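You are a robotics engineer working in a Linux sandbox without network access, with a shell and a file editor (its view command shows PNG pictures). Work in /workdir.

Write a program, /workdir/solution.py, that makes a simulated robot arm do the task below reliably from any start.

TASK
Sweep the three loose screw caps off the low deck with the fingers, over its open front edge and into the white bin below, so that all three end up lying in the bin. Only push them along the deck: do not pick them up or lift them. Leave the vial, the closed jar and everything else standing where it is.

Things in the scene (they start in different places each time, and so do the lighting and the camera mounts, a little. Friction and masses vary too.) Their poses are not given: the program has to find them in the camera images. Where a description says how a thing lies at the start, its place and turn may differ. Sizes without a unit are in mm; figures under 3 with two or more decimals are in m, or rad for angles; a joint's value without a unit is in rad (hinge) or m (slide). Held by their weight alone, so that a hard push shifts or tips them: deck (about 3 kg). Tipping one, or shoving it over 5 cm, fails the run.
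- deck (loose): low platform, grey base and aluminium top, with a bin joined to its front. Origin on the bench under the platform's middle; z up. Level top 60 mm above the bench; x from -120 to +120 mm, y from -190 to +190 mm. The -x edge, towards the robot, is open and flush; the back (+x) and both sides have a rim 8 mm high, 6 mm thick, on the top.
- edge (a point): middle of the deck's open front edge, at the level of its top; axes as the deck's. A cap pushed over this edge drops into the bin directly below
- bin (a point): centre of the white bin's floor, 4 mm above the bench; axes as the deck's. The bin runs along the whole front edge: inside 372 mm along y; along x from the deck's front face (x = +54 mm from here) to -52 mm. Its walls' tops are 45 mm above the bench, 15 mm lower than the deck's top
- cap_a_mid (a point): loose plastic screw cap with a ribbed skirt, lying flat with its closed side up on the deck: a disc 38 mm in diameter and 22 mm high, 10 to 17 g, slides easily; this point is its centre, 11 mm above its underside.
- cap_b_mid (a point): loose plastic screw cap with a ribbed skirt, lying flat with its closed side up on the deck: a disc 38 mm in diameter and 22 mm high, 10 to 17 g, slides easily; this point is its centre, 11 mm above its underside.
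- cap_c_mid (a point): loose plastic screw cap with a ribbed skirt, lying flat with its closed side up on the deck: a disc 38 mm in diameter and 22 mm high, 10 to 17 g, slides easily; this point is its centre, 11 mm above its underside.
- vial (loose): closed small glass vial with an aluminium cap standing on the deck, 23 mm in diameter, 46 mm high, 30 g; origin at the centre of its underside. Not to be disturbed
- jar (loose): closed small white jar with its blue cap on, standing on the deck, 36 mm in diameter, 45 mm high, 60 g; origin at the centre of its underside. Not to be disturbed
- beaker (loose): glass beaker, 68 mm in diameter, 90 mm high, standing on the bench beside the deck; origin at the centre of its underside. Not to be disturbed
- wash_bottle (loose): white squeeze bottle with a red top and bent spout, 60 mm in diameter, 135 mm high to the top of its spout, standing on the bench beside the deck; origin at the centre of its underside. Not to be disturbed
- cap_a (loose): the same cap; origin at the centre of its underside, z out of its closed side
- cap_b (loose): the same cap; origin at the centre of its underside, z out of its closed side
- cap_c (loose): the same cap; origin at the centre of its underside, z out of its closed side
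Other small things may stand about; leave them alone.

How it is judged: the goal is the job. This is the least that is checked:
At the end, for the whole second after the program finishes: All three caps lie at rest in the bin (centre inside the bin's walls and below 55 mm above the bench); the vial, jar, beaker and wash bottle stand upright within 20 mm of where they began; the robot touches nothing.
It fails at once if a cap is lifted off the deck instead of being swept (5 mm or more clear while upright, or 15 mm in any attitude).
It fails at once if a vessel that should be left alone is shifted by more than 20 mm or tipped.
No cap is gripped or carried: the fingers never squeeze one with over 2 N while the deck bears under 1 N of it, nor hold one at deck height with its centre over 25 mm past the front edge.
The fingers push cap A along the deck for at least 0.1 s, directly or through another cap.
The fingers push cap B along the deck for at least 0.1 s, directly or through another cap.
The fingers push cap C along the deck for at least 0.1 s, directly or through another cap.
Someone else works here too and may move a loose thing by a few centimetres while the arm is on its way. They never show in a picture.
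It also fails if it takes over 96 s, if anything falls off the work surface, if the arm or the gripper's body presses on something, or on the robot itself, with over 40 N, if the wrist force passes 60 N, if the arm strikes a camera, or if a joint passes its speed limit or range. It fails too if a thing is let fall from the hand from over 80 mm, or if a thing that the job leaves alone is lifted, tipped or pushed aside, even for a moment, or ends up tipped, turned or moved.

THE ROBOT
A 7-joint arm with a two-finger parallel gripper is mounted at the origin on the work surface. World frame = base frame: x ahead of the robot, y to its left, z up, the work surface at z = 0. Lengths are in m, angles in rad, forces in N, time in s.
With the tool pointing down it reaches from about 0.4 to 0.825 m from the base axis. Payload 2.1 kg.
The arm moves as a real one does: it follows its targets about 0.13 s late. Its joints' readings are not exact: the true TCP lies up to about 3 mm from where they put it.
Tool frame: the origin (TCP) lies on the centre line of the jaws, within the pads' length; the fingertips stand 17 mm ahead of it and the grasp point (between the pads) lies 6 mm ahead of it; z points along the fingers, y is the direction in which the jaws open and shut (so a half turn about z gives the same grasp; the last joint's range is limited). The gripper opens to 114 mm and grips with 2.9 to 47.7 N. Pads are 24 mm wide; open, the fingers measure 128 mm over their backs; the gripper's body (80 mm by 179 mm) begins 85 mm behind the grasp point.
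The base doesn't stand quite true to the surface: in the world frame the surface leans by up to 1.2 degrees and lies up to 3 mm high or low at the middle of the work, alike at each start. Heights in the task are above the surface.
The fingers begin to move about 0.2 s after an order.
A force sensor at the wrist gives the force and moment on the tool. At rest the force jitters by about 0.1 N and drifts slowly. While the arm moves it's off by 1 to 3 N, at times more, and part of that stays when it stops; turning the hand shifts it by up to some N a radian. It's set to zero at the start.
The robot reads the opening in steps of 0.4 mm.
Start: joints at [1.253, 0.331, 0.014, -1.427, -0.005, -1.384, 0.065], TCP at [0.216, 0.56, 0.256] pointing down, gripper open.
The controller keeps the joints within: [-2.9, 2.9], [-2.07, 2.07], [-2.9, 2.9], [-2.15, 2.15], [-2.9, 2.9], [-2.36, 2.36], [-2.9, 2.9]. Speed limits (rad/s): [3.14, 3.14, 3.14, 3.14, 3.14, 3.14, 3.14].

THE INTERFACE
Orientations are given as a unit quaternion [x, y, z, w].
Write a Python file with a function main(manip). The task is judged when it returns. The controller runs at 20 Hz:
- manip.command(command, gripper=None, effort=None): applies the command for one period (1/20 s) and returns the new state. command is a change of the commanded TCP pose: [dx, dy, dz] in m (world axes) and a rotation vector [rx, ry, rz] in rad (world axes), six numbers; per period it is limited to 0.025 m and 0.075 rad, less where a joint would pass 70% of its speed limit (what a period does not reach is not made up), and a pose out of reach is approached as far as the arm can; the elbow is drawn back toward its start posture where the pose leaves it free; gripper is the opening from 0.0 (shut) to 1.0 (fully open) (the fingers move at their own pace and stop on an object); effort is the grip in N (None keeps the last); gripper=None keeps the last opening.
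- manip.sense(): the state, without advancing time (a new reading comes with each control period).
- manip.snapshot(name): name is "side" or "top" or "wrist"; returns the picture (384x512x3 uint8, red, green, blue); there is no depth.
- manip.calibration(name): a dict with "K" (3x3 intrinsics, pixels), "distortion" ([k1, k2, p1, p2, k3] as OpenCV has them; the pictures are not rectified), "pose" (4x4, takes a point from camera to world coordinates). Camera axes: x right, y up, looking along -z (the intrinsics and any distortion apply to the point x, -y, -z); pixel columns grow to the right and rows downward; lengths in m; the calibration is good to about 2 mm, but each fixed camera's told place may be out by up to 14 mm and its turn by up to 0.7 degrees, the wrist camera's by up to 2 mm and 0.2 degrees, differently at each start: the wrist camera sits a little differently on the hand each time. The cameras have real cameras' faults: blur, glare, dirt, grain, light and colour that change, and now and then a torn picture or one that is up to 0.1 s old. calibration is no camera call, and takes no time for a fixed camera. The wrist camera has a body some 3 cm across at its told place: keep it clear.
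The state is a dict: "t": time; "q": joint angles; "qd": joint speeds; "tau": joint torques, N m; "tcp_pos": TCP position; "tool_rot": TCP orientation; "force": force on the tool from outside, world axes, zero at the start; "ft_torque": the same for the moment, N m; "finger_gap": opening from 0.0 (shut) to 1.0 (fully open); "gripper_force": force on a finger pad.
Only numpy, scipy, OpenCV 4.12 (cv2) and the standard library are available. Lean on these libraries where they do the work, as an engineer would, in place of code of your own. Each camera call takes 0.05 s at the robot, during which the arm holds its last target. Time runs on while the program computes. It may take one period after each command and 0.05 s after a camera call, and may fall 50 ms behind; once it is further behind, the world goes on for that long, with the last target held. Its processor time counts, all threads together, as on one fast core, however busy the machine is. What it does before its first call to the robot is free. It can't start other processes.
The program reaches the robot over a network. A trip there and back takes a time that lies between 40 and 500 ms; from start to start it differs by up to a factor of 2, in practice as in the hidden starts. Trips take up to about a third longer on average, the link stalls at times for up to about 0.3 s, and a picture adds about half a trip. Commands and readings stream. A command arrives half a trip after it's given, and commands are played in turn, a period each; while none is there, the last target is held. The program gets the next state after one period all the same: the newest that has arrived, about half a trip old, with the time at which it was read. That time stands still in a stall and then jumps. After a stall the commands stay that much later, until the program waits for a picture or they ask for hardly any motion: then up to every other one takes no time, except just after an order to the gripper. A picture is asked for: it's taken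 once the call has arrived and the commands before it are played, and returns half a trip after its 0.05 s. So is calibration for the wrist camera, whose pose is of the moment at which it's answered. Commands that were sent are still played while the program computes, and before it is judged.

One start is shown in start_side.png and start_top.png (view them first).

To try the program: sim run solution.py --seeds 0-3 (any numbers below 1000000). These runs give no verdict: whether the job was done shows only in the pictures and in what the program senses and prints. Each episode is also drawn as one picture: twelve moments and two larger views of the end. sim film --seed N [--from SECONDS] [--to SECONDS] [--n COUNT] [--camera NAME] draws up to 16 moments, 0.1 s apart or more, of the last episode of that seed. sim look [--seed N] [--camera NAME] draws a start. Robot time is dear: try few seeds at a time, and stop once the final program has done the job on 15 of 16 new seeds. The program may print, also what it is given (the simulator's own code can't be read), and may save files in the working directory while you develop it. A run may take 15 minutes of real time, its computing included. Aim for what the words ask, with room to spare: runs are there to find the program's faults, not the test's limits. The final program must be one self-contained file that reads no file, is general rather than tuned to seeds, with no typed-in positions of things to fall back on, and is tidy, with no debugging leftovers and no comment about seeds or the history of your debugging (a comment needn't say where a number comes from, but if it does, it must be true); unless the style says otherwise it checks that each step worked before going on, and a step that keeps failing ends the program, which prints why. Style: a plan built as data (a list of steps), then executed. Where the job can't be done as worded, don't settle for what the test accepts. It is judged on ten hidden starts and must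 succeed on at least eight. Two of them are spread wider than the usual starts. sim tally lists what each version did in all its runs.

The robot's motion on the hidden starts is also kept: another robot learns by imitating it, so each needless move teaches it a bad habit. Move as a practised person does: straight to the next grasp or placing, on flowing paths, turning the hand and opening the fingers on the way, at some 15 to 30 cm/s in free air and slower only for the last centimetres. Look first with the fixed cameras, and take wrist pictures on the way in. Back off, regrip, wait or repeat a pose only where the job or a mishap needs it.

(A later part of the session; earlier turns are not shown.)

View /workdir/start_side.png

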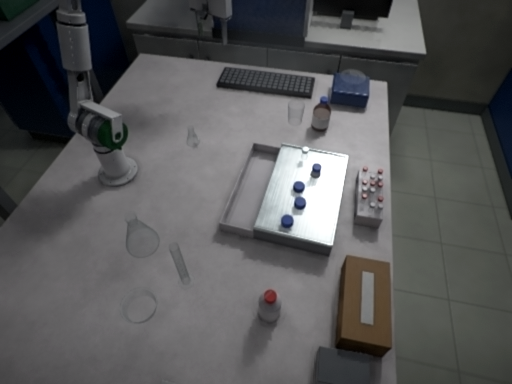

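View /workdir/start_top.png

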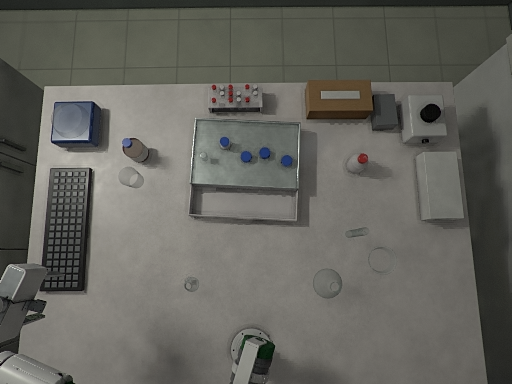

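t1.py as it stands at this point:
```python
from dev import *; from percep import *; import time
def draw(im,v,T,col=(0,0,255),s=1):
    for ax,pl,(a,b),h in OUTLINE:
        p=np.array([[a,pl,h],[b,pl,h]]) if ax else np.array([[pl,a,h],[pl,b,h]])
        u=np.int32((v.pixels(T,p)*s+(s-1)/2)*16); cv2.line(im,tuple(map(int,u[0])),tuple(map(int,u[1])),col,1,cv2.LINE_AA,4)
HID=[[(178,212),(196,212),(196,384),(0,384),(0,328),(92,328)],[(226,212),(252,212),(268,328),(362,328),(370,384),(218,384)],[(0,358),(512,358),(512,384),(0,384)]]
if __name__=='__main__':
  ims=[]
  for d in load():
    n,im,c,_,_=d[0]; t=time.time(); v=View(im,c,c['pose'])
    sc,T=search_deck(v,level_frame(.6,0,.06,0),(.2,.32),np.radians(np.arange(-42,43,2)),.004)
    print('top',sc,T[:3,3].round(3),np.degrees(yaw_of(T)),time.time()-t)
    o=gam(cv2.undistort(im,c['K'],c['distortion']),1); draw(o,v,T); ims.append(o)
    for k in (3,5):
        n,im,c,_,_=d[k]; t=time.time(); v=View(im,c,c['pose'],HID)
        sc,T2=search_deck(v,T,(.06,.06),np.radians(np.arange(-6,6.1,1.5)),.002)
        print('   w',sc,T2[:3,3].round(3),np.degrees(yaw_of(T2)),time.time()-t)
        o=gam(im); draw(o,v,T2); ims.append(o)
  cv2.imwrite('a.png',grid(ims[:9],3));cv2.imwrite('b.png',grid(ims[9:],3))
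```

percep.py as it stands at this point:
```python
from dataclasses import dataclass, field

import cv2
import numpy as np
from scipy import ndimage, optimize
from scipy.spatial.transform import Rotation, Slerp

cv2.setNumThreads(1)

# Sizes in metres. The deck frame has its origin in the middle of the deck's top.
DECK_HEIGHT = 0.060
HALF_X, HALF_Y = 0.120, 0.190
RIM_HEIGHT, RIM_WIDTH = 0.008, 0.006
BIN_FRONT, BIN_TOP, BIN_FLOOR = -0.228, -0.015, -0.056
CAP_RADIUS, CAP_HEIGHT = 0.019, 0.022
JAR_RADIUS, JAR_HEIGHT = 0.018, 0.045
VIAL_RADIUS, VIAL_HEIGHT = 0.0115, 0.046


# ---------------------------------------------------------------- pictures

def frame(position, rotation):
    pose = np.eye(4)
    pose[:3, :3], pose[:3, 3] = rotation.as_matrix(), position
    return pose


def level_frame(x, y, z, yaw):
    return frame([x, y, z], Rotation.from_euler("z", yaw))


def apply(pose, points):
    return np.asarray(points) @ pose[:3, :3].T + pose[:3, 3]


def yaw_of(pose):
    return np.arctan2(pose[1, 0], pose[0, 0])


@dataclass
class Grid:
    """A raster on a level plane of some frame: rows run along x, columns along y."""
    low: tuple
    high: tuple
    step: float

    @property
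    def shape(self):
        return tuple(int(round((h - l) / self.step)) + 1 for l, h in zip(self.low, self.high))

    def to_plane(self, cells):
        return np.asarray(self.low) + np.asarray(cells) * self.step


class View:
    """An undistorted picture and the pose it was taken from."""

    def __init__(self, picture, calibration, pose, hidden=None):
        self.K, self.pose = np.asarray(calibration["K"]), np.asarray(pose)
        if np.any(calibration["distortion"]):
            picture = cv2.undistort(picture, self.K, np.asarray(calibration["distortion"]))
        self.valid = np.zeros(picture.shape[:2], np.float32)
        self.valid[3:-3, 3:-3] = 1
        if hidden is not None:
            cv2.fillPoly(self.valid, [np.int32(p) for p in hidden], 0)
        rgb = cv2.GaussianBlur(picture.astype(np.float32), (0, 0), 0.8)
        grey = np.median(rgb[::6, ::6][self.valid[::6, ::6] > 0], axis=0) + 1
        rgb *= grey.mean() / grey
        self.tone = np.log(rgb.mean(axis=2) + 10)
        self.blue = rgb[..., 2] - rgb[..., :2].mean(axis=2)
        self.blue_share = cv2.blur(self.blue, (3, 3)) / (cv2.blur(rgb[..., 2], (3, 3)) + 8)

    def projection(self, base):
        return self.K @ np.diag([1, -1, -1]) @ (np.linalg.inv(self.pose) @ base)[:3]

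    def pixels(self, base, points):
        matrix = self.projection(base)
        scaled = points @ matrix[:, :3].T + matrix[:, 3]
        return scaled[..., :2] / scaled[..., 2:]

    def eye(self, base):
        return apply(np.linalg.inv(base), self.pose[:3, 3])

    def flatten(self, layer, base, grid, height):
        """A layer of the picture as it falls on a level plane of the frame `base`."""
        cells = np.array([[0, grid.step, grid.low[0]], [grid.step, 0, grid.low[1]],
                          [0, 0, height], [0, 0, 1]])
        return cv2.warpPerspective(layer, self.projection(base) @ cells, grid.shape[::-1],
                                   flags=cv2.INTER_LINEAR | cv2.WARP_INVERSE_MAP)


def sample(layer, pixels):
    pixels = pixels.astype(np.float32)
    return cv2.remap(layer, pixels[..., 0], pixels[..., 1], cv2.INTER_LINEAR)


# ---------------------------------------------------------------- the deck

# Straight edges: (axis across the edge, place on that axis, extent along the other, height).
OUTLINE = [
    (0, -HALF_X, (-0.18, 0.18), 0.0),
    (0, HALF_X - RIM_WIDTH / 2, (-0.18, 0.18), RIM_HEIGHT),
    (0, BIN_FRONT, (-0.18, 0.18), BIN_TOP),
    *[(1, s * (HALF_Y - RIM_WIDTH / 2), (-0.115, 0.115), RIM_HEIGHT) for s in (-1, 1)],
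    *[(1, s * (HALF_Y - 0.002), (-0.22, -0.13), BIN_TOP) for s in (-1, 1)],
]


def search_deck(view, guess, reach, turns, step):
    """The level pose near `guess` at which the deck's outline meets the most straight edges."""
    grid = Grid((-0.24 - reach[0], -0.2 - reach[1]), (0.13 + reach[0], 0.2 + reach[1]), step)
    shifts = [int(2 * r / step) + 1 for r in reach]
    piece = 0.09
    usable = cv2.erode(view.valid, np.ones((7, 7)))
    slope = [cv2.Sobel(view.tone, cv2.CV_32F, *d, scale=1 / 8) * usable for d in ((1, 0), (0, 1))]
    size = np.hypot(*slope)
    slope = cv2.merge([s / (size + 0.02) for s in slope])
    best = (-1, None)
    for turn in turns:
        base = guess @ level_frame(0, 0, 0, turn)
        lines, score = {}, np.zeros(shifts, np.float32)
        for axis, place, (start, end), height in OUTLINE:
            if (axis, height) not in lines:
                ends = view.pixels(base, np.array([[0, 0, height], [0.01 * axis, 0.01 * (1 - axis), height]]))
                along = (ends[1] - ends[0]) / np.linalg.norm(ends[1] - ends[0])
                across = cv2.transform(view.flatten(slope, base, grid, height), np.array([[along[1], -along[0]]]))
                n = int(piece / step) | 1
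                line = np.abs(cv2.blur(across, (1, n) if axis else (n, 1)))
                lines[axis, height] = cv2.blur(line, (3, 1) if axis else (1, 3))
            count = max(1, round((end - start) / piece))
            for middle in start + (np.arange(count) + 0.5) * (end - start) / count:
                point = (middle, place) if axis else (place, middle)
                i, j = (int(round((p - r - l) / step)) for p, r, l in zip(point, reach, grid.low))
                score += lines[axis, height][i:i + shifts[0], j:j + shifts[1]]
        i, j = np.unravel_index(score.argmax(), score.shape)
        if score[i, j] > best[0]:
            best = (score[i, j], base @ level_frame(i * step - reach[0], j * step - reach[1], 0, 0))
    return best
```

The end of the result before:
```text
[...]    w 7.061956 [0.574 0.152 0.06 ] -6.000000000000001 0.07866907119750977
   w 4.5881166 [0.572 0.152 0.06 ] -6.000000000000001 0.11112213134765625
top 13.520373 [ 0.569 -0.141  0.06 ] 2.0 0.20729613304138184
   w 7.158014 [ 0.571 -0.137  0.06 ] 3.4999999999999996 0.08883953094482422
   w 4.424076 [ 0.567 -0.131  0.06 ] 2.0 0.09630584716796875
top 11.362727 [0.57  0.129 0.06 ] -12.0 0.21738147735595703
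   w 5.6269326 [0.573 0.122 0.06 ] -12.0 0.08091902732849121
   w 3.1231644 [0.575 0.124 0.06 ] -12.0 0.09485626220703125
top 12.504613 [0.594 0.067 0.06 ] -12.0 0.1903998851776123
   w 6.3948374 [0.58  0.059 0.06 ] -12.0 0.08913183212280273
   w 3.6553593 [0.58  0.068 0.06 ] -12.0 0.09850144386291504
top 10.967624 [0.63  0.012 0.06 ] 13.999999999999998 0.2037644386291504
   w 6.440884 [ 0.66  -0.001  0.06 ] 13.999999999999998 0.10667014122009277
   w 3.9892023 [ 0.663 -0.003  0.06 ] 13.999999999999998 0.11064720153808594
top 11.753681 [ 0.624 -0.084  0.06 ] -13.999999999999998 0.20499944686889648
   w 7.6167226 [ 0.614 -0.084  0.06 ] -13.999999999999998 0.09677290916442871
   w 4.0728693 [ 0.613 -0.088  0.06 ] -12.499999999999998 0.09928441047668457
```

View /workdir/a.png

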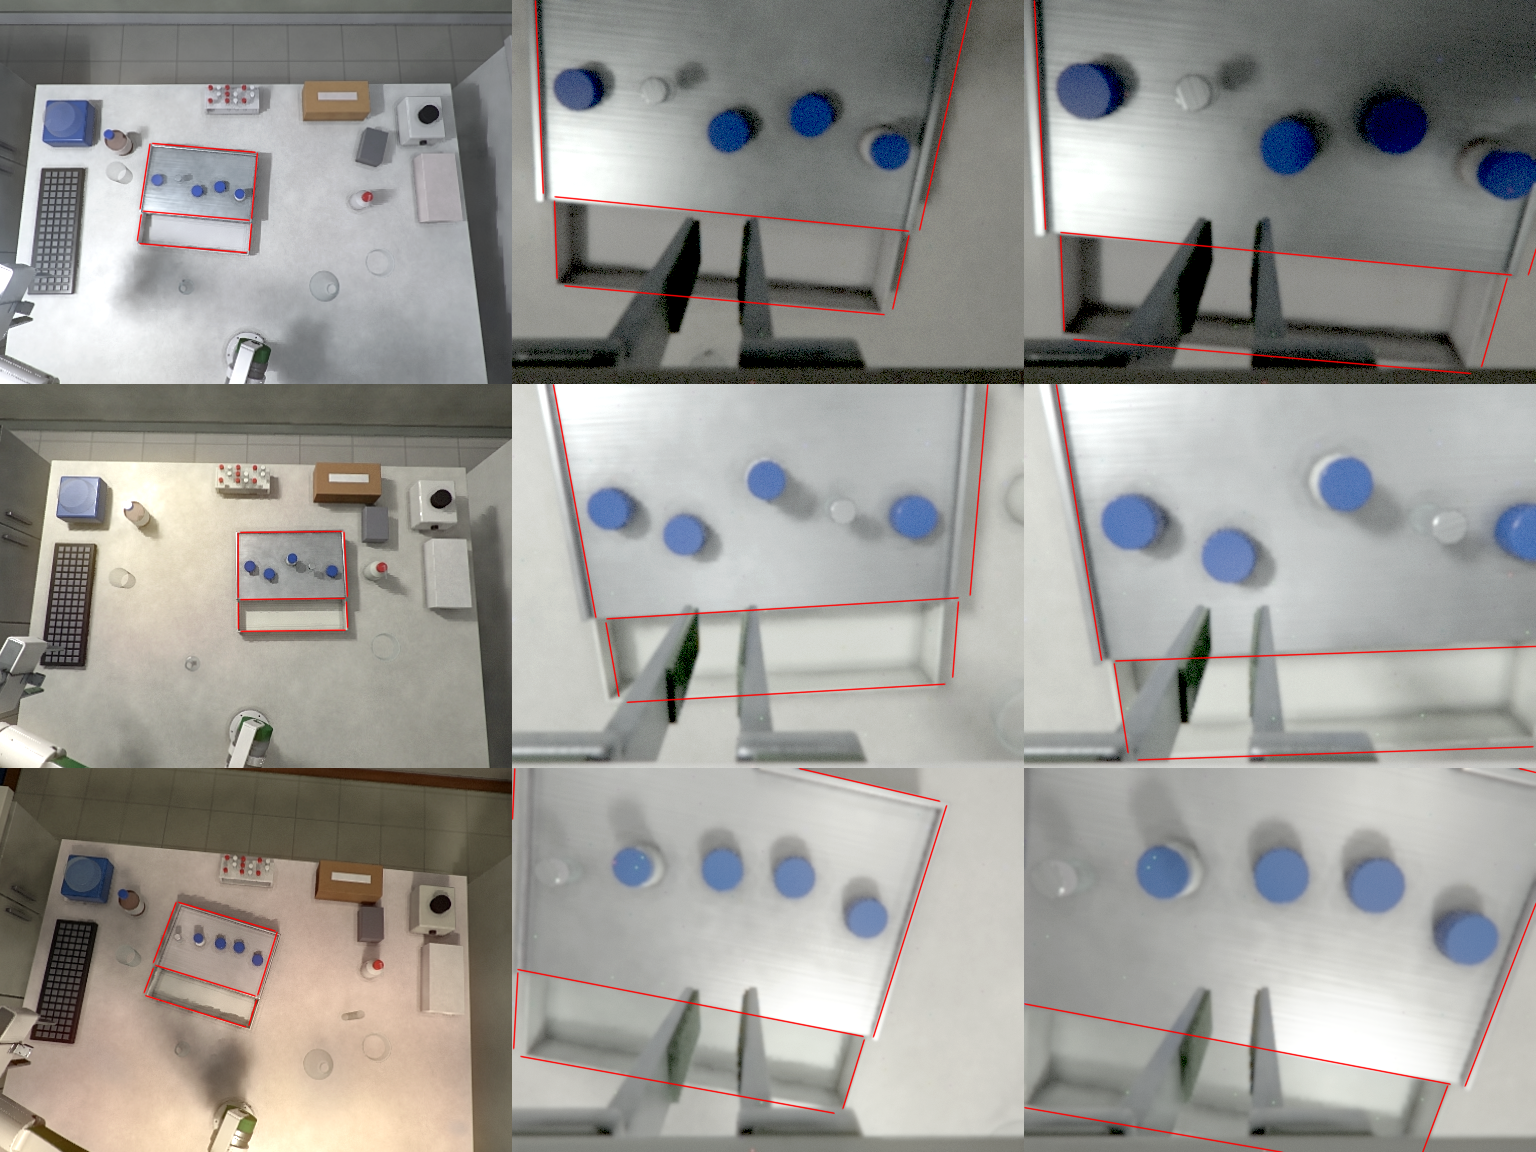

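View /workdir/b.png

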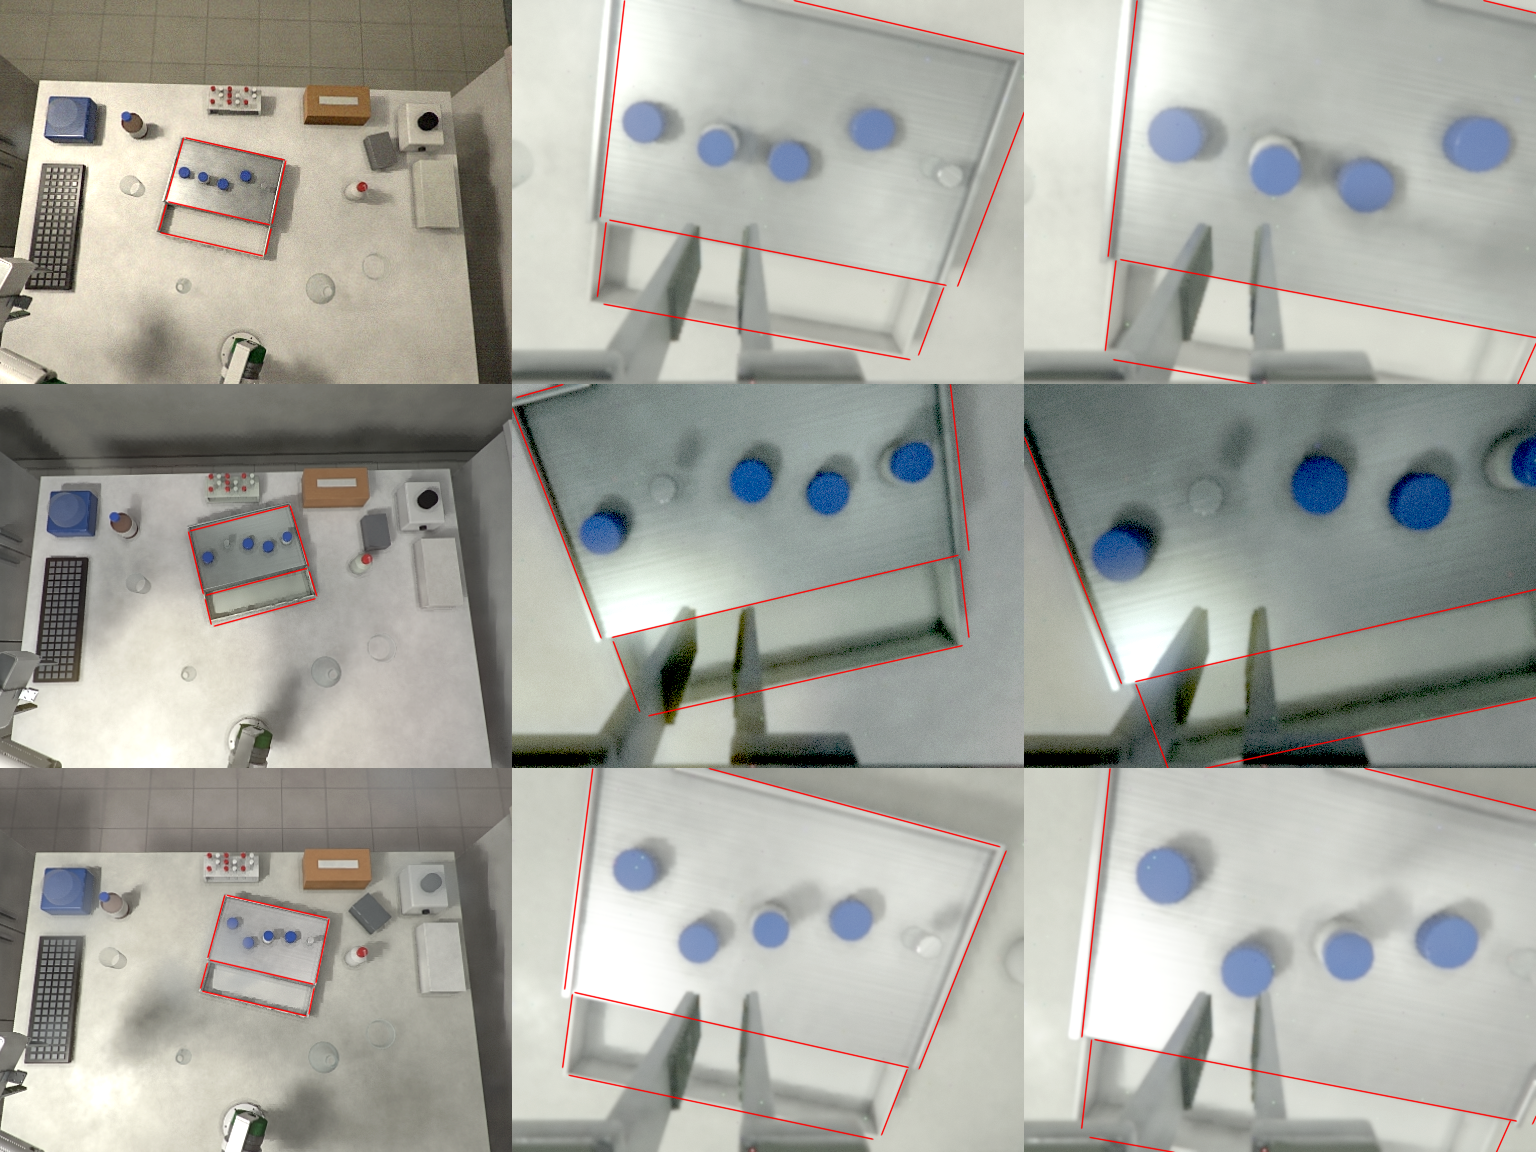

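```bash
cd /workdir; cat > t2.py <<'E'
from t1 import *
rows=[]
for d in load():
    n,im,c,_,_=d[0]; v=View(im,c,c['pose'])
    sc,T=search_deck(v,level_frame(.6,0,.06,0),(.2,.32),np.radians(np.arange(-42,43,2)),.004)
    n,im,c,_,_=d[3]; v=View(im,c,c['pose'],HID)
    sc,T2=search_deck(v,T,(.06,.06),np.radians(np.arange(-6,6.1,1.5)),.002)
    g=gam(im); r=[]
    for lo,hi in [((-.25,.15),(.14,.22)),((-.25,-.22),(.14,-.15))]:
        r.append(cv2.flip(v.flatten(g,T2,Grid(lo,hi,.0005),.008),-1))
    rows+=r
cv2.imwrite('a.png',np.hstack(rows))
E
python3 t2.py
```

View /workdir/a.png

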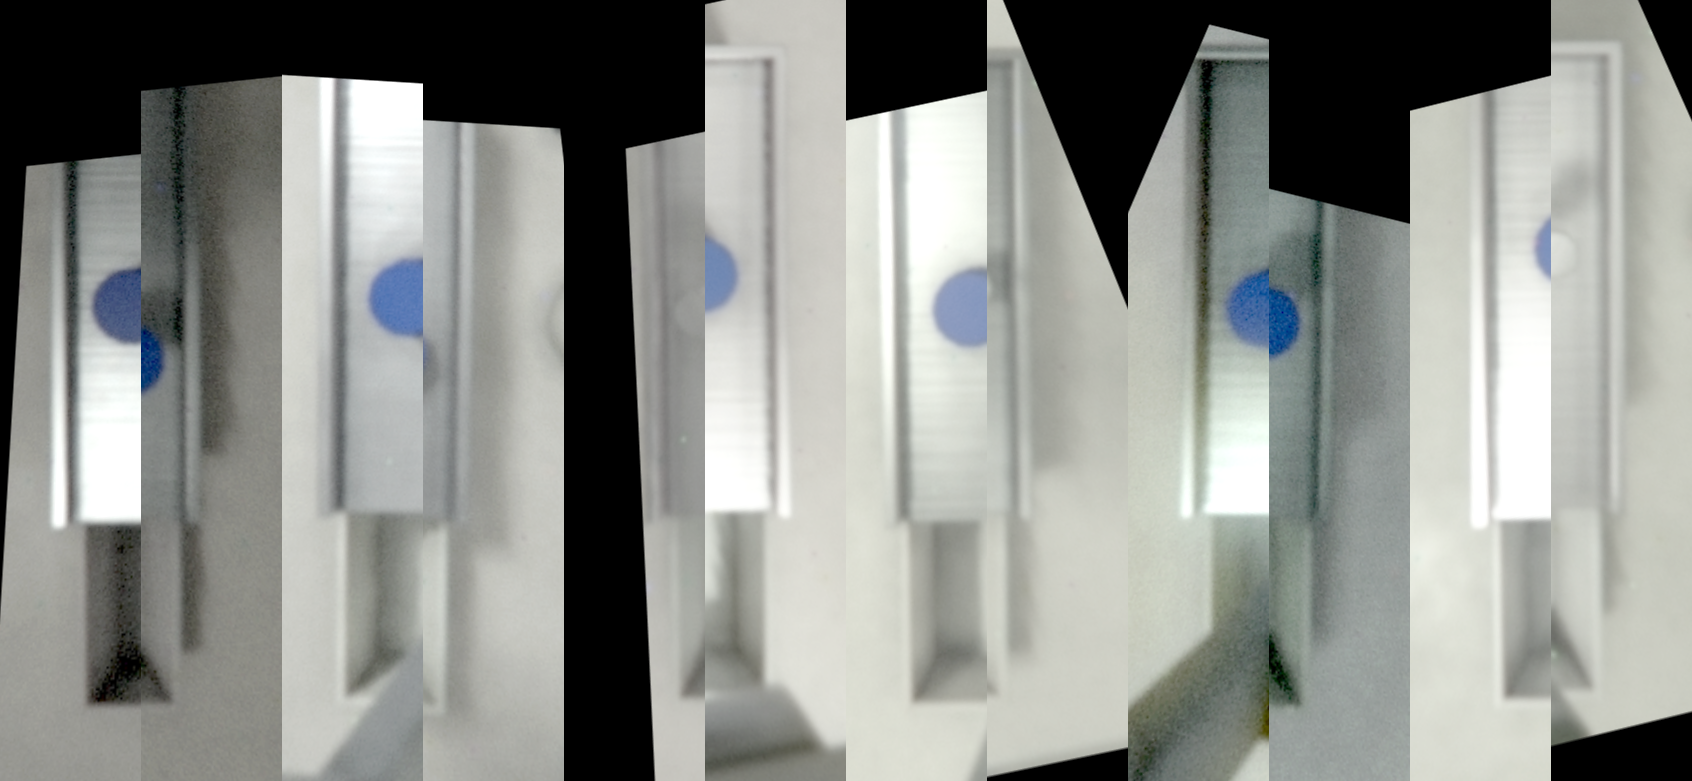

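```bash
cd /workdir; python3 - <<'E'
s=open('percep.py').read()
s=s.replace('''# Straight edges: (axis across the edge, place on that axis, extent along the other, height).''','''# Straight edges: (axis across the edge, place on that axis, extent along the other, height).
# All but the first are inner top edges of walls, where the picture brightens outwards.''')
s=s.replace("HALF_X - RIM_WIDTH / 2","HALF_X - RIM_WIDTH").replace("HALF_Y - RIM_WIDTH / 2","HALF_Y - RIM_WIDTH").replace("s * (HALF_Y - 0.002)","s * BIN_HALF_Y").replace("BIN_FRONT, BIN_TOP, BIN_FLOOR = -0.228,","BIN_FRONT, BIN_HALF_Y, BIN_TOP, BIN_FLOOR = -0.226, 0.186,")
s+='''

def measure_edges(view, deck, window):
    """Rows of (model point, normal) for short pieces of the outline, and where each was seen."""
    offsets = np.arange(-window, window + 1e-6, 0.0005)
    points, normals, seen = [], [], []
    for index, (axis, place, (start, end), height) in enumerate(OUTLINE):
        normal, tangent = np.eye(3)[axis] * np.sign(place), np.eye(3)[1 - axis]
        count = round((end - start) / 0.03)
        for middle in start + (np.arange(count) + 0.5) * (end - start) / count:
            point = abs(place) * normal + middle * tangent + [0, 0, height]
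            patch = point + offsets[:, None, None] * normal + np.linspace(-0.014, 0.014, 20)[:, None] * tangent
            pixels = view.pixels(deck, patch)
            if sample(view.valid, pixels).min() < 1:
                continue
            rise = ndimage.gaussian_filter1d(sample(view.tone, pixels).mean(axis=1), 1.5, order=1)
            rise = rise if index else np.abs(rise)
            peak = rise.argmax()
            if 0 < peak < len(offsets) - 1 and rise[peak] > 0.004:
                points.append(point)
                normals.append(normal)
                seen.append(point + offsets[peak] * normal)
    return np.array(points), np.array(normals), np.array(seen)


def fit_deck(view, guess, slack):
    """Refine a deck pose on its edges. `slack` is the doubt in (x, y, z, roll, pitch, yaw).

    Returns the pose and the number of edge pieces that agree with it."""
    def pose(change):
        return guess @ frame(change[:3], Rotation.from_rotvec(change[3:]))

    change, agreeing = np.zeros(6), 0
    for window in (0.012, 0.007, 0.004):
        deck = pose(change)
        points, normals, seen = measure_edges(view, deck, window)
        if len(points) < 6:
            return guess, 0
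        rays = apply(deck, seen) - view.pose[:3, 3]

        def misses(change):
            trial = pose(change)
            eye, local = view.eye(trial), rays @ trial[:3, :3]
            hits = eye + local * (points[:, 2:] - eye[2]) / local[:, 2:]
            return ((hits - points) * normals).sum(axis=1) / 0.001

        def residuals(change):
            miss = misses(change)
            scale = window / 0.004
            return np.r_[scale * np.sign(miss) * np.sqrt(np.log1p((miss / scale) ** 2)), change / slack]

        change = optimize.least_squares(residuals, change, x_scale=slack, method="lm", max_nfev=70).x
        agreeing = int((np.abs(misses(change)) < 1.5).sum())
    return pose(change), agreeing


# ---------------------------------------------------------------- things on the deck

@dataclass
class Disc:
    """A blue top as it falls on the plane of the caps' tops."""
    centre: np.ndarray
    radius: float
    error: float


def blue_patches(view, deck, grid, height):
    """Labelled blue regions on a level plane."""
    mask = view.flatten(view.blue_share * view.valid, deck, grid, height) > 0.2
    mask = cv2.morphologyEx(mask.astype(np.uint8), cv2.MORPH_OPEN, np.ones((3, 3)))
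    return ndimage.binary_fill_holes(mask).astype(np.uint8)


def find_discs(view, deck):
    """Circles fitted to the blue tops on the deck."""
    grid = Grid((-HALF_X - 0.03, -HALF_Y - 0.02), (HALF_X + 0.02, HALF_Y + 0.02), 0.001)
    depth = cv2.distanceTransform(blue_patches(view, deck, grid, CAP_HEIGHT), cv2.DIST_L2, 5) * grid.step
    eye, discs = view.eye(deck), []
    angles = np.linspace(0, 2 * np.pi, 72, endpoint=False)
    spokes = np.c_[np.cos(angles), np.sin(angles)]
    radii = np.arange(0.008, 0.0281, 0.00025)
    while depth.max() > 0.010:
        cell = np.unravel_index(depth.argmax(), depth.shape)
        cv2.circle(depth, (int(cell[1]), int(cell[0])), int(0.025 / grid.step), 0, -1)
        centre = grid.to_plane(cell)
        for _ in range(2):
            places = centre + spokes[:, None] * radii[:, None]
            pixels = view.pixels(deck, np.dstack([places, np.full(places.shape[:2], CAP_HEIGHT)]))
            fall = -ndimage.gaussian_filter1d(sample(view.blue, pixels), 4, axis=1, order=1)
            away = centre - eye[:2]
            # The skirt shows on the side towards the camera, and hides the circle there.
            use = (sample(view.valid, pixels[:, :60]).min(axis=1) == 1) & (spokes @ away > -0.15 * np.linalg.norm(away) - 0.015)
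            if use.sum() < 20:
                break
            rim = places[np.arange(len(angles)), fall.argmax(axis=1)][use]
            fit = optimize.least_squares(lambda c: np.linalg.norm(rim - c[:2], axis=1) - c[2],
                                         [*centre, CAP_RADIUS], loss="cauchy", f_scale=0.0005)
            centre = fit.x[:2]
        else:
            discs.append(Disc(centre, fit.x[2], np.median(np.abs(fit.fun))))
    return discs
'''
open('percep.py','w').write(s)
E
cat > t3.py <<'E'
from t1 import *
ims=[]
for d in load():
    n,im,c,_,_=d[0]; v=View(im,c,c['pose'])
    sc,T=search_deck(v,level_frame(.6,0,.06,0),(.2,.32),np.radians(np.arange(-42,43,2)),.004)
    print()
    for k in (3,5,6):
        n,im,c,_,_=d[k]; v=View(im,c,c['pose'],HID)
        sc,T2=search_deck(v,T,(.06,.06),np.radians(np.arange(-6,6.1,1.5)),.002)
        t=time.time()
        T2,ag=fit_deck(v,T2,np.array([.02,.02,.006,.015,.015,.03])); t1=time.time()
        ds=find_discs(v,T2)
        print(ag,(T2[:3,3]*1000).round(1),np.degrees(T2[:2,2]).round(2),np.degrees(yaw_of(T2)).round(1),round(t1-t,3),round(time.time()-t1,3),' | '.join('%.0f %.0f r%.1f e%.2f'%(*(x.centre*1000),x.radius*1000,x.error*1000) for x in sorted(ds,key=lambda x:x.centre[1])))
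        o=gam(im); draw(o,v,T2); ims.append(o)
cv2.imwrite('a.png',grid(ims[::3],3))
E
python3 t3.py
```

View /workdir/a.png

```text

31 [568.6 160.6  51. ] [-0.39  0.12] -5.7 0.028 0.03 -34 -150 r17.2 e0.07 | -9 -70 r18.6 e0.12 | -31 5 r18.4 e0.16 | -6 145 r17.5 e0.13
17 [572.2 155.9  60. ] [-0.01  0.02] -5.7 0.027 0.033 -37 -148 r17.2 e0.14 | -11 -63 r19.3 e0.27 | -34 10 r17.8 e0.13 | -9 146 r17.6 e0.08
10 [571.4 162.   56.3] [-0.39  0.39] -5.6 0.024 0.02 -38 -147 r18.2 e0.04 | -10 -73 r18.0 e0.03 | -33 1 r17.8 e0.11

31 [ 567.  -124.4   54.7] [-0.39 -0.39] 2.8 0.028 0.026 -29 -141 r18.6 e0.11 | 12 -4 r16.9 e0.07 | -34 75 r18.5 e0.04 | -7 141 r18.3 e0.10
10 [ 562.2 -128.4   62.9] [ 0.23 -0.07] 4.2 0.033 0.03 18 -3 r17.0 e0.06 | -25 79 r18.2 e0.12 | 3 143 r17.9 e0.10
10 [ 587.8 -122.9   57. ] [-0.19  0.24] 1.9 0.054 0.023 -48 -141 r18.5 e0.10 | -11 3 r17.4 e0.07

32 [568.1 118.9  51.2] [0.06 0.49] -11.4 0.031 0.03 6 -141 r18.3 e0.06 | 29 -66 r18.3 e0.10 | 23 -0 r18.5 e0.05 | 9 81 r17.1 e0.13
11 [573.6 123.3  60.1] [0.03 0.12] -11.4 0.028 0.028 3 -143 r17.8 e0.09 | 25 -69 r17.9 e0.12 | 19 -5 r18.0 e0.01 | 6 73 r17.0 e0.03
9 [573.7 119.2  59.9] [0.07 0.05] -11.6 0.022 0.024 2 -142 r17.7 e0.01 | 25 -69 r18.0 e0.01 | 18 -5 r18.2 e0.09

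32 [578.1  74.8  52.7] [-0.31 -0.35] -11.2 0.029 0.027 28 -68 r18.5 e0.16 | -17 2 r18.5 e0.07 | -17 72 r16.9 e0.10 | -6 142 r18.0 e0.02
16 [579.   74.1  56.8] [-0.54  0.1 ] -11.4 0.024 0.026 28 -66 r18.3 e0.10 | -17 4 r18.3 e0.07 | -18 70 r17.5 e0.02 | -7 142 r18.3 e0.02
9 [583.7  77.8  59.7] [ 0.16 -0.03] -11.2 0.033 0.024 24 -71 r18.3 e0.02 | -19 -3 r18.3 e0.12 | -24 74 r16.9 e0.07

29 [655.9   2.1  53.9] [-0.2  -0.38] 13.3 0.023 0.022 -16 -149 r17.3 e0.12 | -25 -70 r18.6 e0.11 | 2 -4 r18.5 e0.20 | -13 144 r18.3 e0.12
15 [657.6   2.2  55.9] [-0.26 -0.34] 13.1 0.02 0.016 -26 -70 r18.6 e0.11 | 1 -3 r18.5 e0.07 | -14 143 r18.3 e0.10
13 [656.5   2.3  57.3] [-0.44 -0.18] 13.2 0.022 0.019 -15 -146 r18.1 e0.11 | -25 -71 r18.7 e0.03 | 1 -5 r18.4 e0.03

36 [612.  -82.1  54.7] [-0.39 -0.06] -13.3 0.036 0.027 22 -69 r18.5 e0.03 | -4 2 r16.8 e0.06 | -33 66 r18.1 e0.12 | 21 135 r18.1 e0.08
15 [612.3 -82.9  56.3] [-0.15 -0.35] -13.1 0.023 0.027 22 -69 r18.4 e0.03 | -4 -1 r17.3 e0.01 | -32 67 r18.4 e0.06 | 22 136 r18.2 e0.02
12 [612.7 -79.1  62.2] [-0.03  0.16] -13.8 0.021 0.022 23 -73 r18.0 e0.08 | -7 4 r16.8 e0.15 | -31 59 r17.2 e0.08
```

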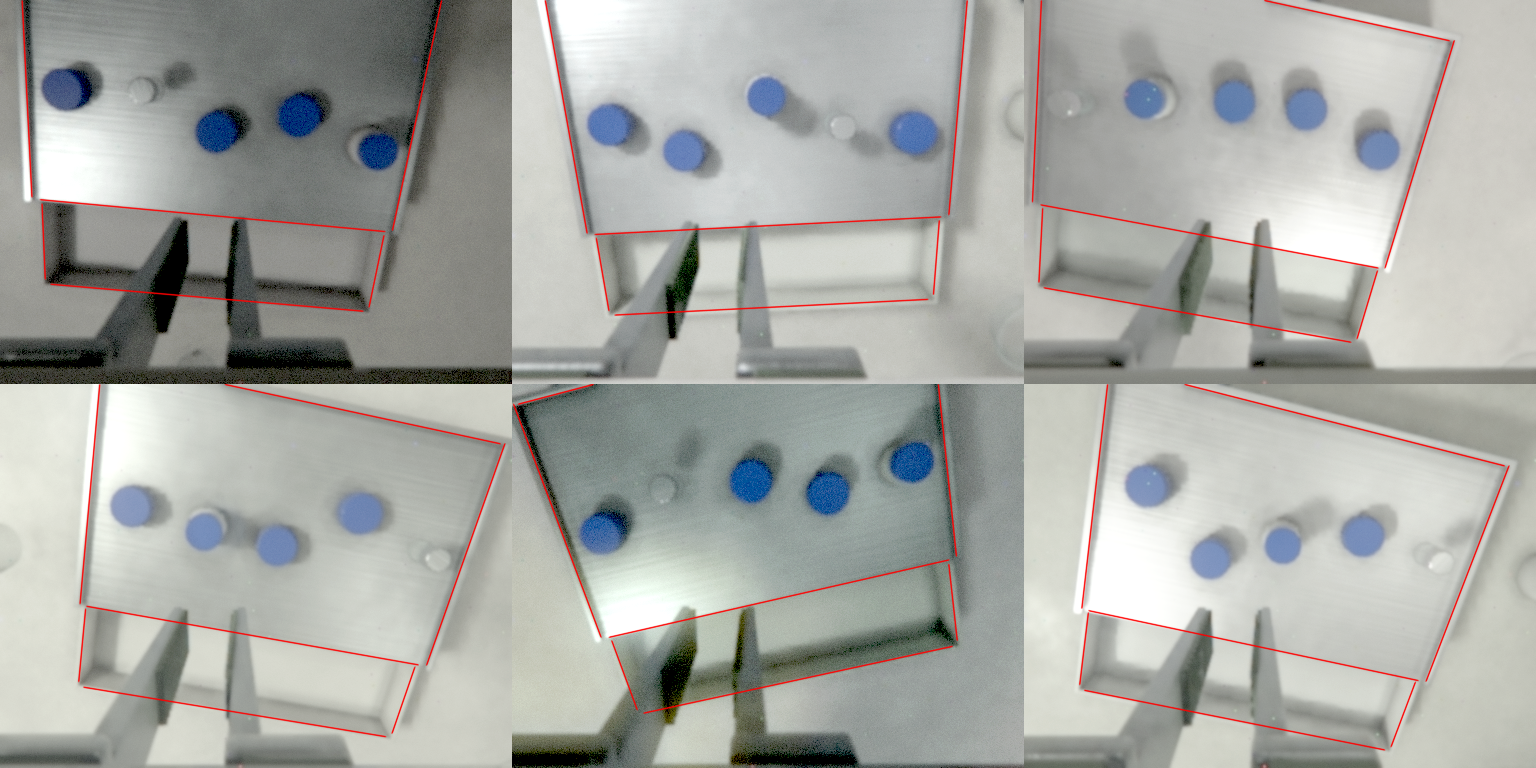

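```bash
cd /workdir; python3 - <<'E'
s=open('percep.py').read()
s=s.replace('''            rise = ndimage.gaussian_filter1d(sample(view.tone, pixels).mean(axis=1), 1.5, order=1)
''','''            profile = sample(view.light, pixels).mean(axis=1)
            rise = ndimage.gaussian_filter1d(profile, 1.5, order=1) / profile.mean()
''').replace('''        self.tone = np.log(rgb.mean(axis=2) + 10)
''','''        self.light = rgb.mean(axis=2) + 10
        self.tone = np.log(self.light)
''')
s+='''

def raised(view, deck, place, height):
    """Where a thing that falls at `place` on the plane of the caps' tops is, if it has `height`."""
    eye = view.eye(deck)
    return eye[:2] + (place - eye[:2]) * (eye[2] - height) / (eye[2] - CAP_HEIGHT)


def skirt_share(view, deck, disc):
    """How much of the outline that a cap would have there is blue."""
    foot = raised(view, deck, disc.centre, 2 * CAP_HEIGHT)
    foot = 2 * disc.centre - foot
    grid = Grid(tuple(disc.centre - 0.03), tuple(disc.centre + 0.03), 0.001)
    places = grid.to_plane(np.moveaxis(np.indices(grid.shape), 0, -1))
    share = view.flatten(view.blue_share, deck, grid, CAP_HEIGHT)
    level = np.median(share[np.linalg.norm(places - disc.centre, axis=2) < 0.012])
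    foot = raised(view, deck, disc.centre, 2 * CAP_HEIGHT)
    inside = np.minimum(np.linalg.norm(places - disc.centre, axis=2), np.linalg.norm(places - foot, axis=2) * 1.06) < CAP_RADIUS
    return (share[inside] > 0.5 * level).mean()


def parallax_scores(view, side, deck, discs):
    """For each disc, how well the side picture agrees if that one is the tall jar."""
    blue = cv2.GaussianBlur((side.blue_share > 0.2).astype(np.float32), (0, 0), 3)
    shifts = np.moveaxis(np.mgrid[-18:19, -18:19], 0, -1).reshape(-1, 1, 2)
    low = np.array([[*d.centre, CAP_HEIGHT / 2] for d in discs])
    scores = []
    for index, disc in enumerate(discs):
        points = low.copy()
        points[index] = [*raised(view, deck, disc.centre, JAR_HEIGHT), JAR_HEIGHT - 0.005]
        scores.append(sample(blue, side.pixels(deck, points) + shifts).sum(axis=1).max())
    return np.array(scores)


def ring_map(view, deck, grid, discs):
    """How much each place looks like the round, sharp edge of the vial's cap."""
    usable = cv2.erode(view.valid, np.ones((5, 5))) * (1 - cv2.dilate((view.blue_share > 0.2).astype(np.float32), np.ones((7, 7))))
    usable = view.flatten(usable, deck, grid, VIAL_HEIGHT)
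    tone = view.flatten(view.tone, deck, grid, VIAL_HEIGHT)
    tone = cv2.GaussianBlur(tone, (0, 0), 0.8) - cv2.GaussianBlur(tone, (0, 0), 3)
    dx, dy = (cv2.Sobel(tone, cv2.CV_32F, *d, scale=1 / 8) for d in ((0, 1), (1, 0)))
    power = dx ** 2 + dy ** 2
    weight = usable / (power + 3 * np.median(power[usable > 0.5]) + 1e-6)
    x, y = np.mgrid[-15:16, -15:16] * grid.step
    ring = np.exp(-0.5 * ((np.hypot(x, y) - RR) / 0.0008) ** 2)
    ring, angle = ring / ring.sum(), 2 * np.arctan2(y, x)
    return (cv2.filter2D((dx ** 2 - dy ** 2) * weight, -1, ring * np.cos(angle))
            + cv2.filter2D(2 * dx * dy * weight, -1, ring * np.sin(angle)))
RR=0.0105
'''
open('percep.py','w').write(s)
E
cat > t3.py <<'E'
from t1 import *
import percep
ims=[]
for d in load():
    n,im,c,_,_=d[0]; v=View(im,c,c['pose'])
    side=View(d[1][1],d[1][2],d[1][2]['pose'])
    sc,T=search_deck(v,level_frame(.6,0,.06,0),(.2,.32),np.radians(np.arange(-42,43,2)),.004)
    print()
    for k in (3,5,6):
        n,im,c,_,_=d[k]; v=View(im,c,c['pose'],HID)
        if k==3:
            sc,T2=search_deck(v,T,(.06,.06),np.radians(np.arange(-6,6.1,1.5)),.002)
            T2,ag=fit_deck(v,T2,np.array([.02,.02,.006,.015,.015,.03]))
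        else: T2,ag=fit_deck(v,T2,np.array([.01,.01,.001,.002,.002,.02]))
        ds=sorted(find_discs(v,T2),key=lambda x:x.centre[1])
        print(ag,(T2[:3,3]*1000).round(1),np.degrees(T2[:2,2]).round(2),np.degrees(yaw_of(T2)).round(1),' | '.join('%.0f %.0f r%.1f s%.2f'%(*(x.centre*1000),x.radius*1000,skirt_share(v,T2,x)) for x in ds),parallax_scores(v,side,T2,ds).round(2))
        g=Grid((-.12,-.19),(.12,.19),.001)
        out=[]
        for percep.RR in (.0095,.0105,.0115):
          m=ring_map(v,T2,g,ds); m0=m.copy()
          for q in range(2):
            c=np.unravel_index(m.argmax(),m.shape); out.append('%s %.2f'%((g.to_plane(c)*1000).round(),m.max())); cv2.circle(m,(int(c[1]),int(c[0])),15,0,-1)
          if percep.RR==.0105 and k<6: ims+=[cv2.flip(v.flatten(gam(im),T2,g,.046),-1),cv2.flip(cv2.cvtColor(np.uint8(np.clip(m0*500,0,255)),cv2.COLOR_GRAY2BGR),-1)]
        print('       ',out)
cv2.imwrite('a.png',grid(ims,4))
E
python3 t3.py
```

View /workdir/a.png

```text

31 [568.9 160.7  52.1] [-0.36  0.09] -5.8 -34 -150 r17.1 s0.76 | -9 -70 r18.6 s0.98 | -31 4 r18.4 s0.96 | -6 144 r17.4 s0.87 [2.32 1.75 1.77 2.09]
        ['[ 1. 67.] 0.51', '[-120.  133.] 0.46', '[ 4. 66.] 0.54', '[-120.  133.] 0.47', '[ 3. 64.] 0.51', '[-120.  135.] 0.43']
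18 [569.5 160.9  53.1] [-0.33  0.1 ] -5.7 -35 -158 r17.7 s0.78 | -8 -70 r19.8 s0.92 | -31 4 r18.3 s0.95 | -6 144 r18.1 s0.86 [2.33 1.64 1.65 2.02]
        ['[ 2. 67.] 0.57', '[15. 42.] 0.42', '[ 3. 64.] 0.55', '[  57. -116.] 0.37', '[ 3. 68.] 0.53', '[  57. -116.] 0.41']
9 [569.7 160.4  52.9] [-0.35  0.11] -5.8 -37 -146 r18.5 s0.79 | -9 -71 r18.4 s0.91 | -32 4 r18.1 s0.86 [1.64 1.21 1.31]
        ['[17. 18.] 0.50', '[-17.  21.] 0.35', '[15. 18.] 0.47', '[-12. -28.] 0.37', '[15. 17.] 0.46', '[-13. -27.] 0.40']

32 [ 567.5 -124.1   55.3] [-0.41 -0.33] 2.8 -29 -141 r18.6 s0.96 | 11 -4 r16.9 s0.83 | -35 75 r18.5 s0.92 | -7 141 r18.3 s0.90 [2.94 3.66 3.18 3.2 ]
        ['[-17. -68.] 0.64', '[  64. -178.] 0.47', '[-17. -67.] 0.64', '[  63. -176.] 0.43', '[-18. -66.] 0.71', '[  62. -176.] 0.44']
11 [ 559.6 -123.9   55.3] [-0.41 -0.33] 2.9 20 -8 r17.5 s0.82 | -26 75 r18.7 s0.92 | 1 141 r18.3 s0.89 [2.72 2.04 2.09]
        ['[ -9. -70.] 0.59', '[-31.  51.] 0.36', '[ -8. -68.] 0.58', '[ 57. -99.] 0.36', '[ -7. -69.] 0.58', '[-30.  53.] 0.38']
10 [ 562.1 -124.9   55.4] [-0.42 -0.34] 3.1 -26 -140 r18.8 s0.93 | 15 5 r17.5 s0.76 [1.46 1.82]
        ['[-13. -67.] 0.69', '[-23. -92.] 0.51', '[-11. -68.] 0.71', '[-23. -93.] 0.44', '[-11. -68.] 0.72', '[ -3. -43.] 0.51']

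32 [568.2 118.3  51.3] [0.1  0.24] -11.4 5 -141 r18.3 s0.86 | 29 -65 r18.3 s0.94 | 22 1 r18.5 s0.97 | 9 81 r17.1 s0.73 [2.88 3.43 3.06 3.67]
        ['[ -7. 139.] 0.41', '[-109.  144.] 0.32', '[ -5. 137.] 0.53', '[13. 58.] 0.33', '[ -4. 138.] 0.54', '[ 50. -49.] 0.36']
11 [567.9 118.1  51.3] [0.09 0.23] -11.4 6 -141 r18.4 s0.89 | 30 -65 r18.5 s0.89 | 23 1 r18.6 s0.99 | 10 81 r17.6 s0.77 [2.76 3.43 2.99 3.66]
        ['[-107. -137.] 0.49', '[ -5. 137.] 0.45', '[ -4. 138.] 0.56', '[-108. -137.] 0.43', '[ -4. 139.] 0.60', '[-106. -139.] 0.38']
10 [567.6 117.7  51.8] [0.1  0.24] -11.4 6 -141 r18.4 s0.86 | 29 -65 r18.6 s0.92 | 23 1 r18.8 s0.91 [2.65 2.81 2.73]
        ['[66. 11.] 0.35', '[  37. -127.] 0.31', '[64.  9.] 0.38', '[  37. -155.] 0.32', '[65.  9.] 0.40', '[  34. -126.] 0.31']

28 [578.4  75.3  53.1] [ 0.17 -0.09] -11.0 28 -69 r18.6 s0.95 | -17 2 r18.5 s0.95 | -17 72 r16.9 s0.79 | -6 141 r18.0 s0.86 [1.99 2.08 2.8  2.27]
        ['[   3. -140.] 0.70', '[-107. -144.] 0.38', '[   3. -138.] 0.62', '[-108. -144.] 0.40', '[   1. -137.] 0.64', '[ 77. 148.] 0.36']
15 [577.9  75.9  53. ] [ 0.15 -0.06] -11.2 29 -70 r18.6 s0.94 | -16 1 r18.5 s0.93 | -17 68 r17.7 s0.81 | -6 141 r18.5 s0.88 [1.88 1.93 2.81 2.18]
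        ['[ 54. 190.] 0.37', '[  4. 113.] 0.34', '[ 53. 190.] 0.37', '[  4. 114.] 0.35', '[ 52. 189.] 0.37', '[  2. 114.] 0.35']
9 [583.6  73.5  53.3] [ 0.15 -0.06] -10.9 22 -68 r18.8 s0.93 | -22 2 r18.9 s0.90 | -27 81 r17.3 s0.73 [1.5  1.66 2.07]
        ['[  -3. -139.] 0.70', '[   8. -123.] 0.38', '[  -3. -138.] 0.67', '[ 119. -146.] 0.40', '[  -4. -137.] 0.65', '[-6. 52.] 0.41']

29 [655.9   2.5  54.8] [-0.31 -0.23] 13.3 -16 -149 r17.3 s0.79 | -25 -70 r18.5 s0.96 | 2 -4 r18.4 s1.00 | -13 143 r18.3 s0.89 [3.76 3.04 2.81 3.03]
        ['[15. 68.] 0.58', '[ 91. 149.] 0.32', '[14. 69.] 0.56', '[-89. 148.] 0.30', '[13. 67.] 0.51', '[-119.  143.] 0.36']
16 [656.3   3.   54.9] [-0.3  -0.23] 13.2 -25 -71 r18.7 s0.93 | 2 -5 r18.5 s0.97 | -13 143 r18.3 s0.81 [2.62 2.58 2.79]
        ['[15. 68.] 0.55', '[ 83. 143.] 0.38', '[14. 68.] 0.50', '[ 82. 142.] 0.35', '[13. 66.] 0.46', '[  -9. -114.] 0.36']
13 [6.559e+02 6.000e-01 5.510e+01] [-0.28 -0.21] 13.0 -14 -145 r18.3 s0.84 | -25 -70 r18.9 s0.99 | 2 -3 r18.6 s0.93 [2.84 2.28 2.18]
        ['[   3. -179.] 0.32', '[47. 13.] 0.28', '[46. 12.] 0.33', '[   2. -180.] 0.28', '[45. 12.] 0.35', '[-88.  67.] 0.28']

38 [611.9 -82.   55.3] [-0.39 -0.08] -13.3 22 -69 r18.4 s0.91 | -4 2 r16.8 s0.74 | -32 66 r18.1 s0.88 | 21 135 r18.1 s0.87 [2.28 3.3  2.43 2.57]
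        ['[  19. -135.] 0.65', '[  24. -116.] 0.44', '[  18. -135.] 0.66', '[  24. -117.] 0.41', '[  17. -135.] 0.60', '[ 48. 151.] 0.37']
15 [612.1 -82.1  55.8] [-0.38 -0.08] -13.1 22 -69 r18.5 s0.89 | -4 -2 r17.3 s0.75 | -32 66 r18.5 s0.87 | 22 135 r18.3 s0.88 [2.05 3.3  2.25 2.45]
        ['[ 68. 150.] 0.37', '[ 46. 152.] 0.34', '[10. 18.] 0.34', '[118. -60.] 0.34', '[ 9. 18.] 0.36', '[117. -59.] 0.34']
13 [612.  -82.9  56.4] [-0.38 -0.08] -13.6 21 -70 r18.5 s0.89 | -9 9 r17.3 s0.73 | -34 65 r17.7 s0.85 [1.75 2.45 1.96]
        ['[  18. -135.] 0.48', '[17. -7.] 0.41', '[  17. -135.] 0.48', '[17. -7.] 0.43', '[  16. -136.] 0.50', '[16. -6.] 0.44']
```

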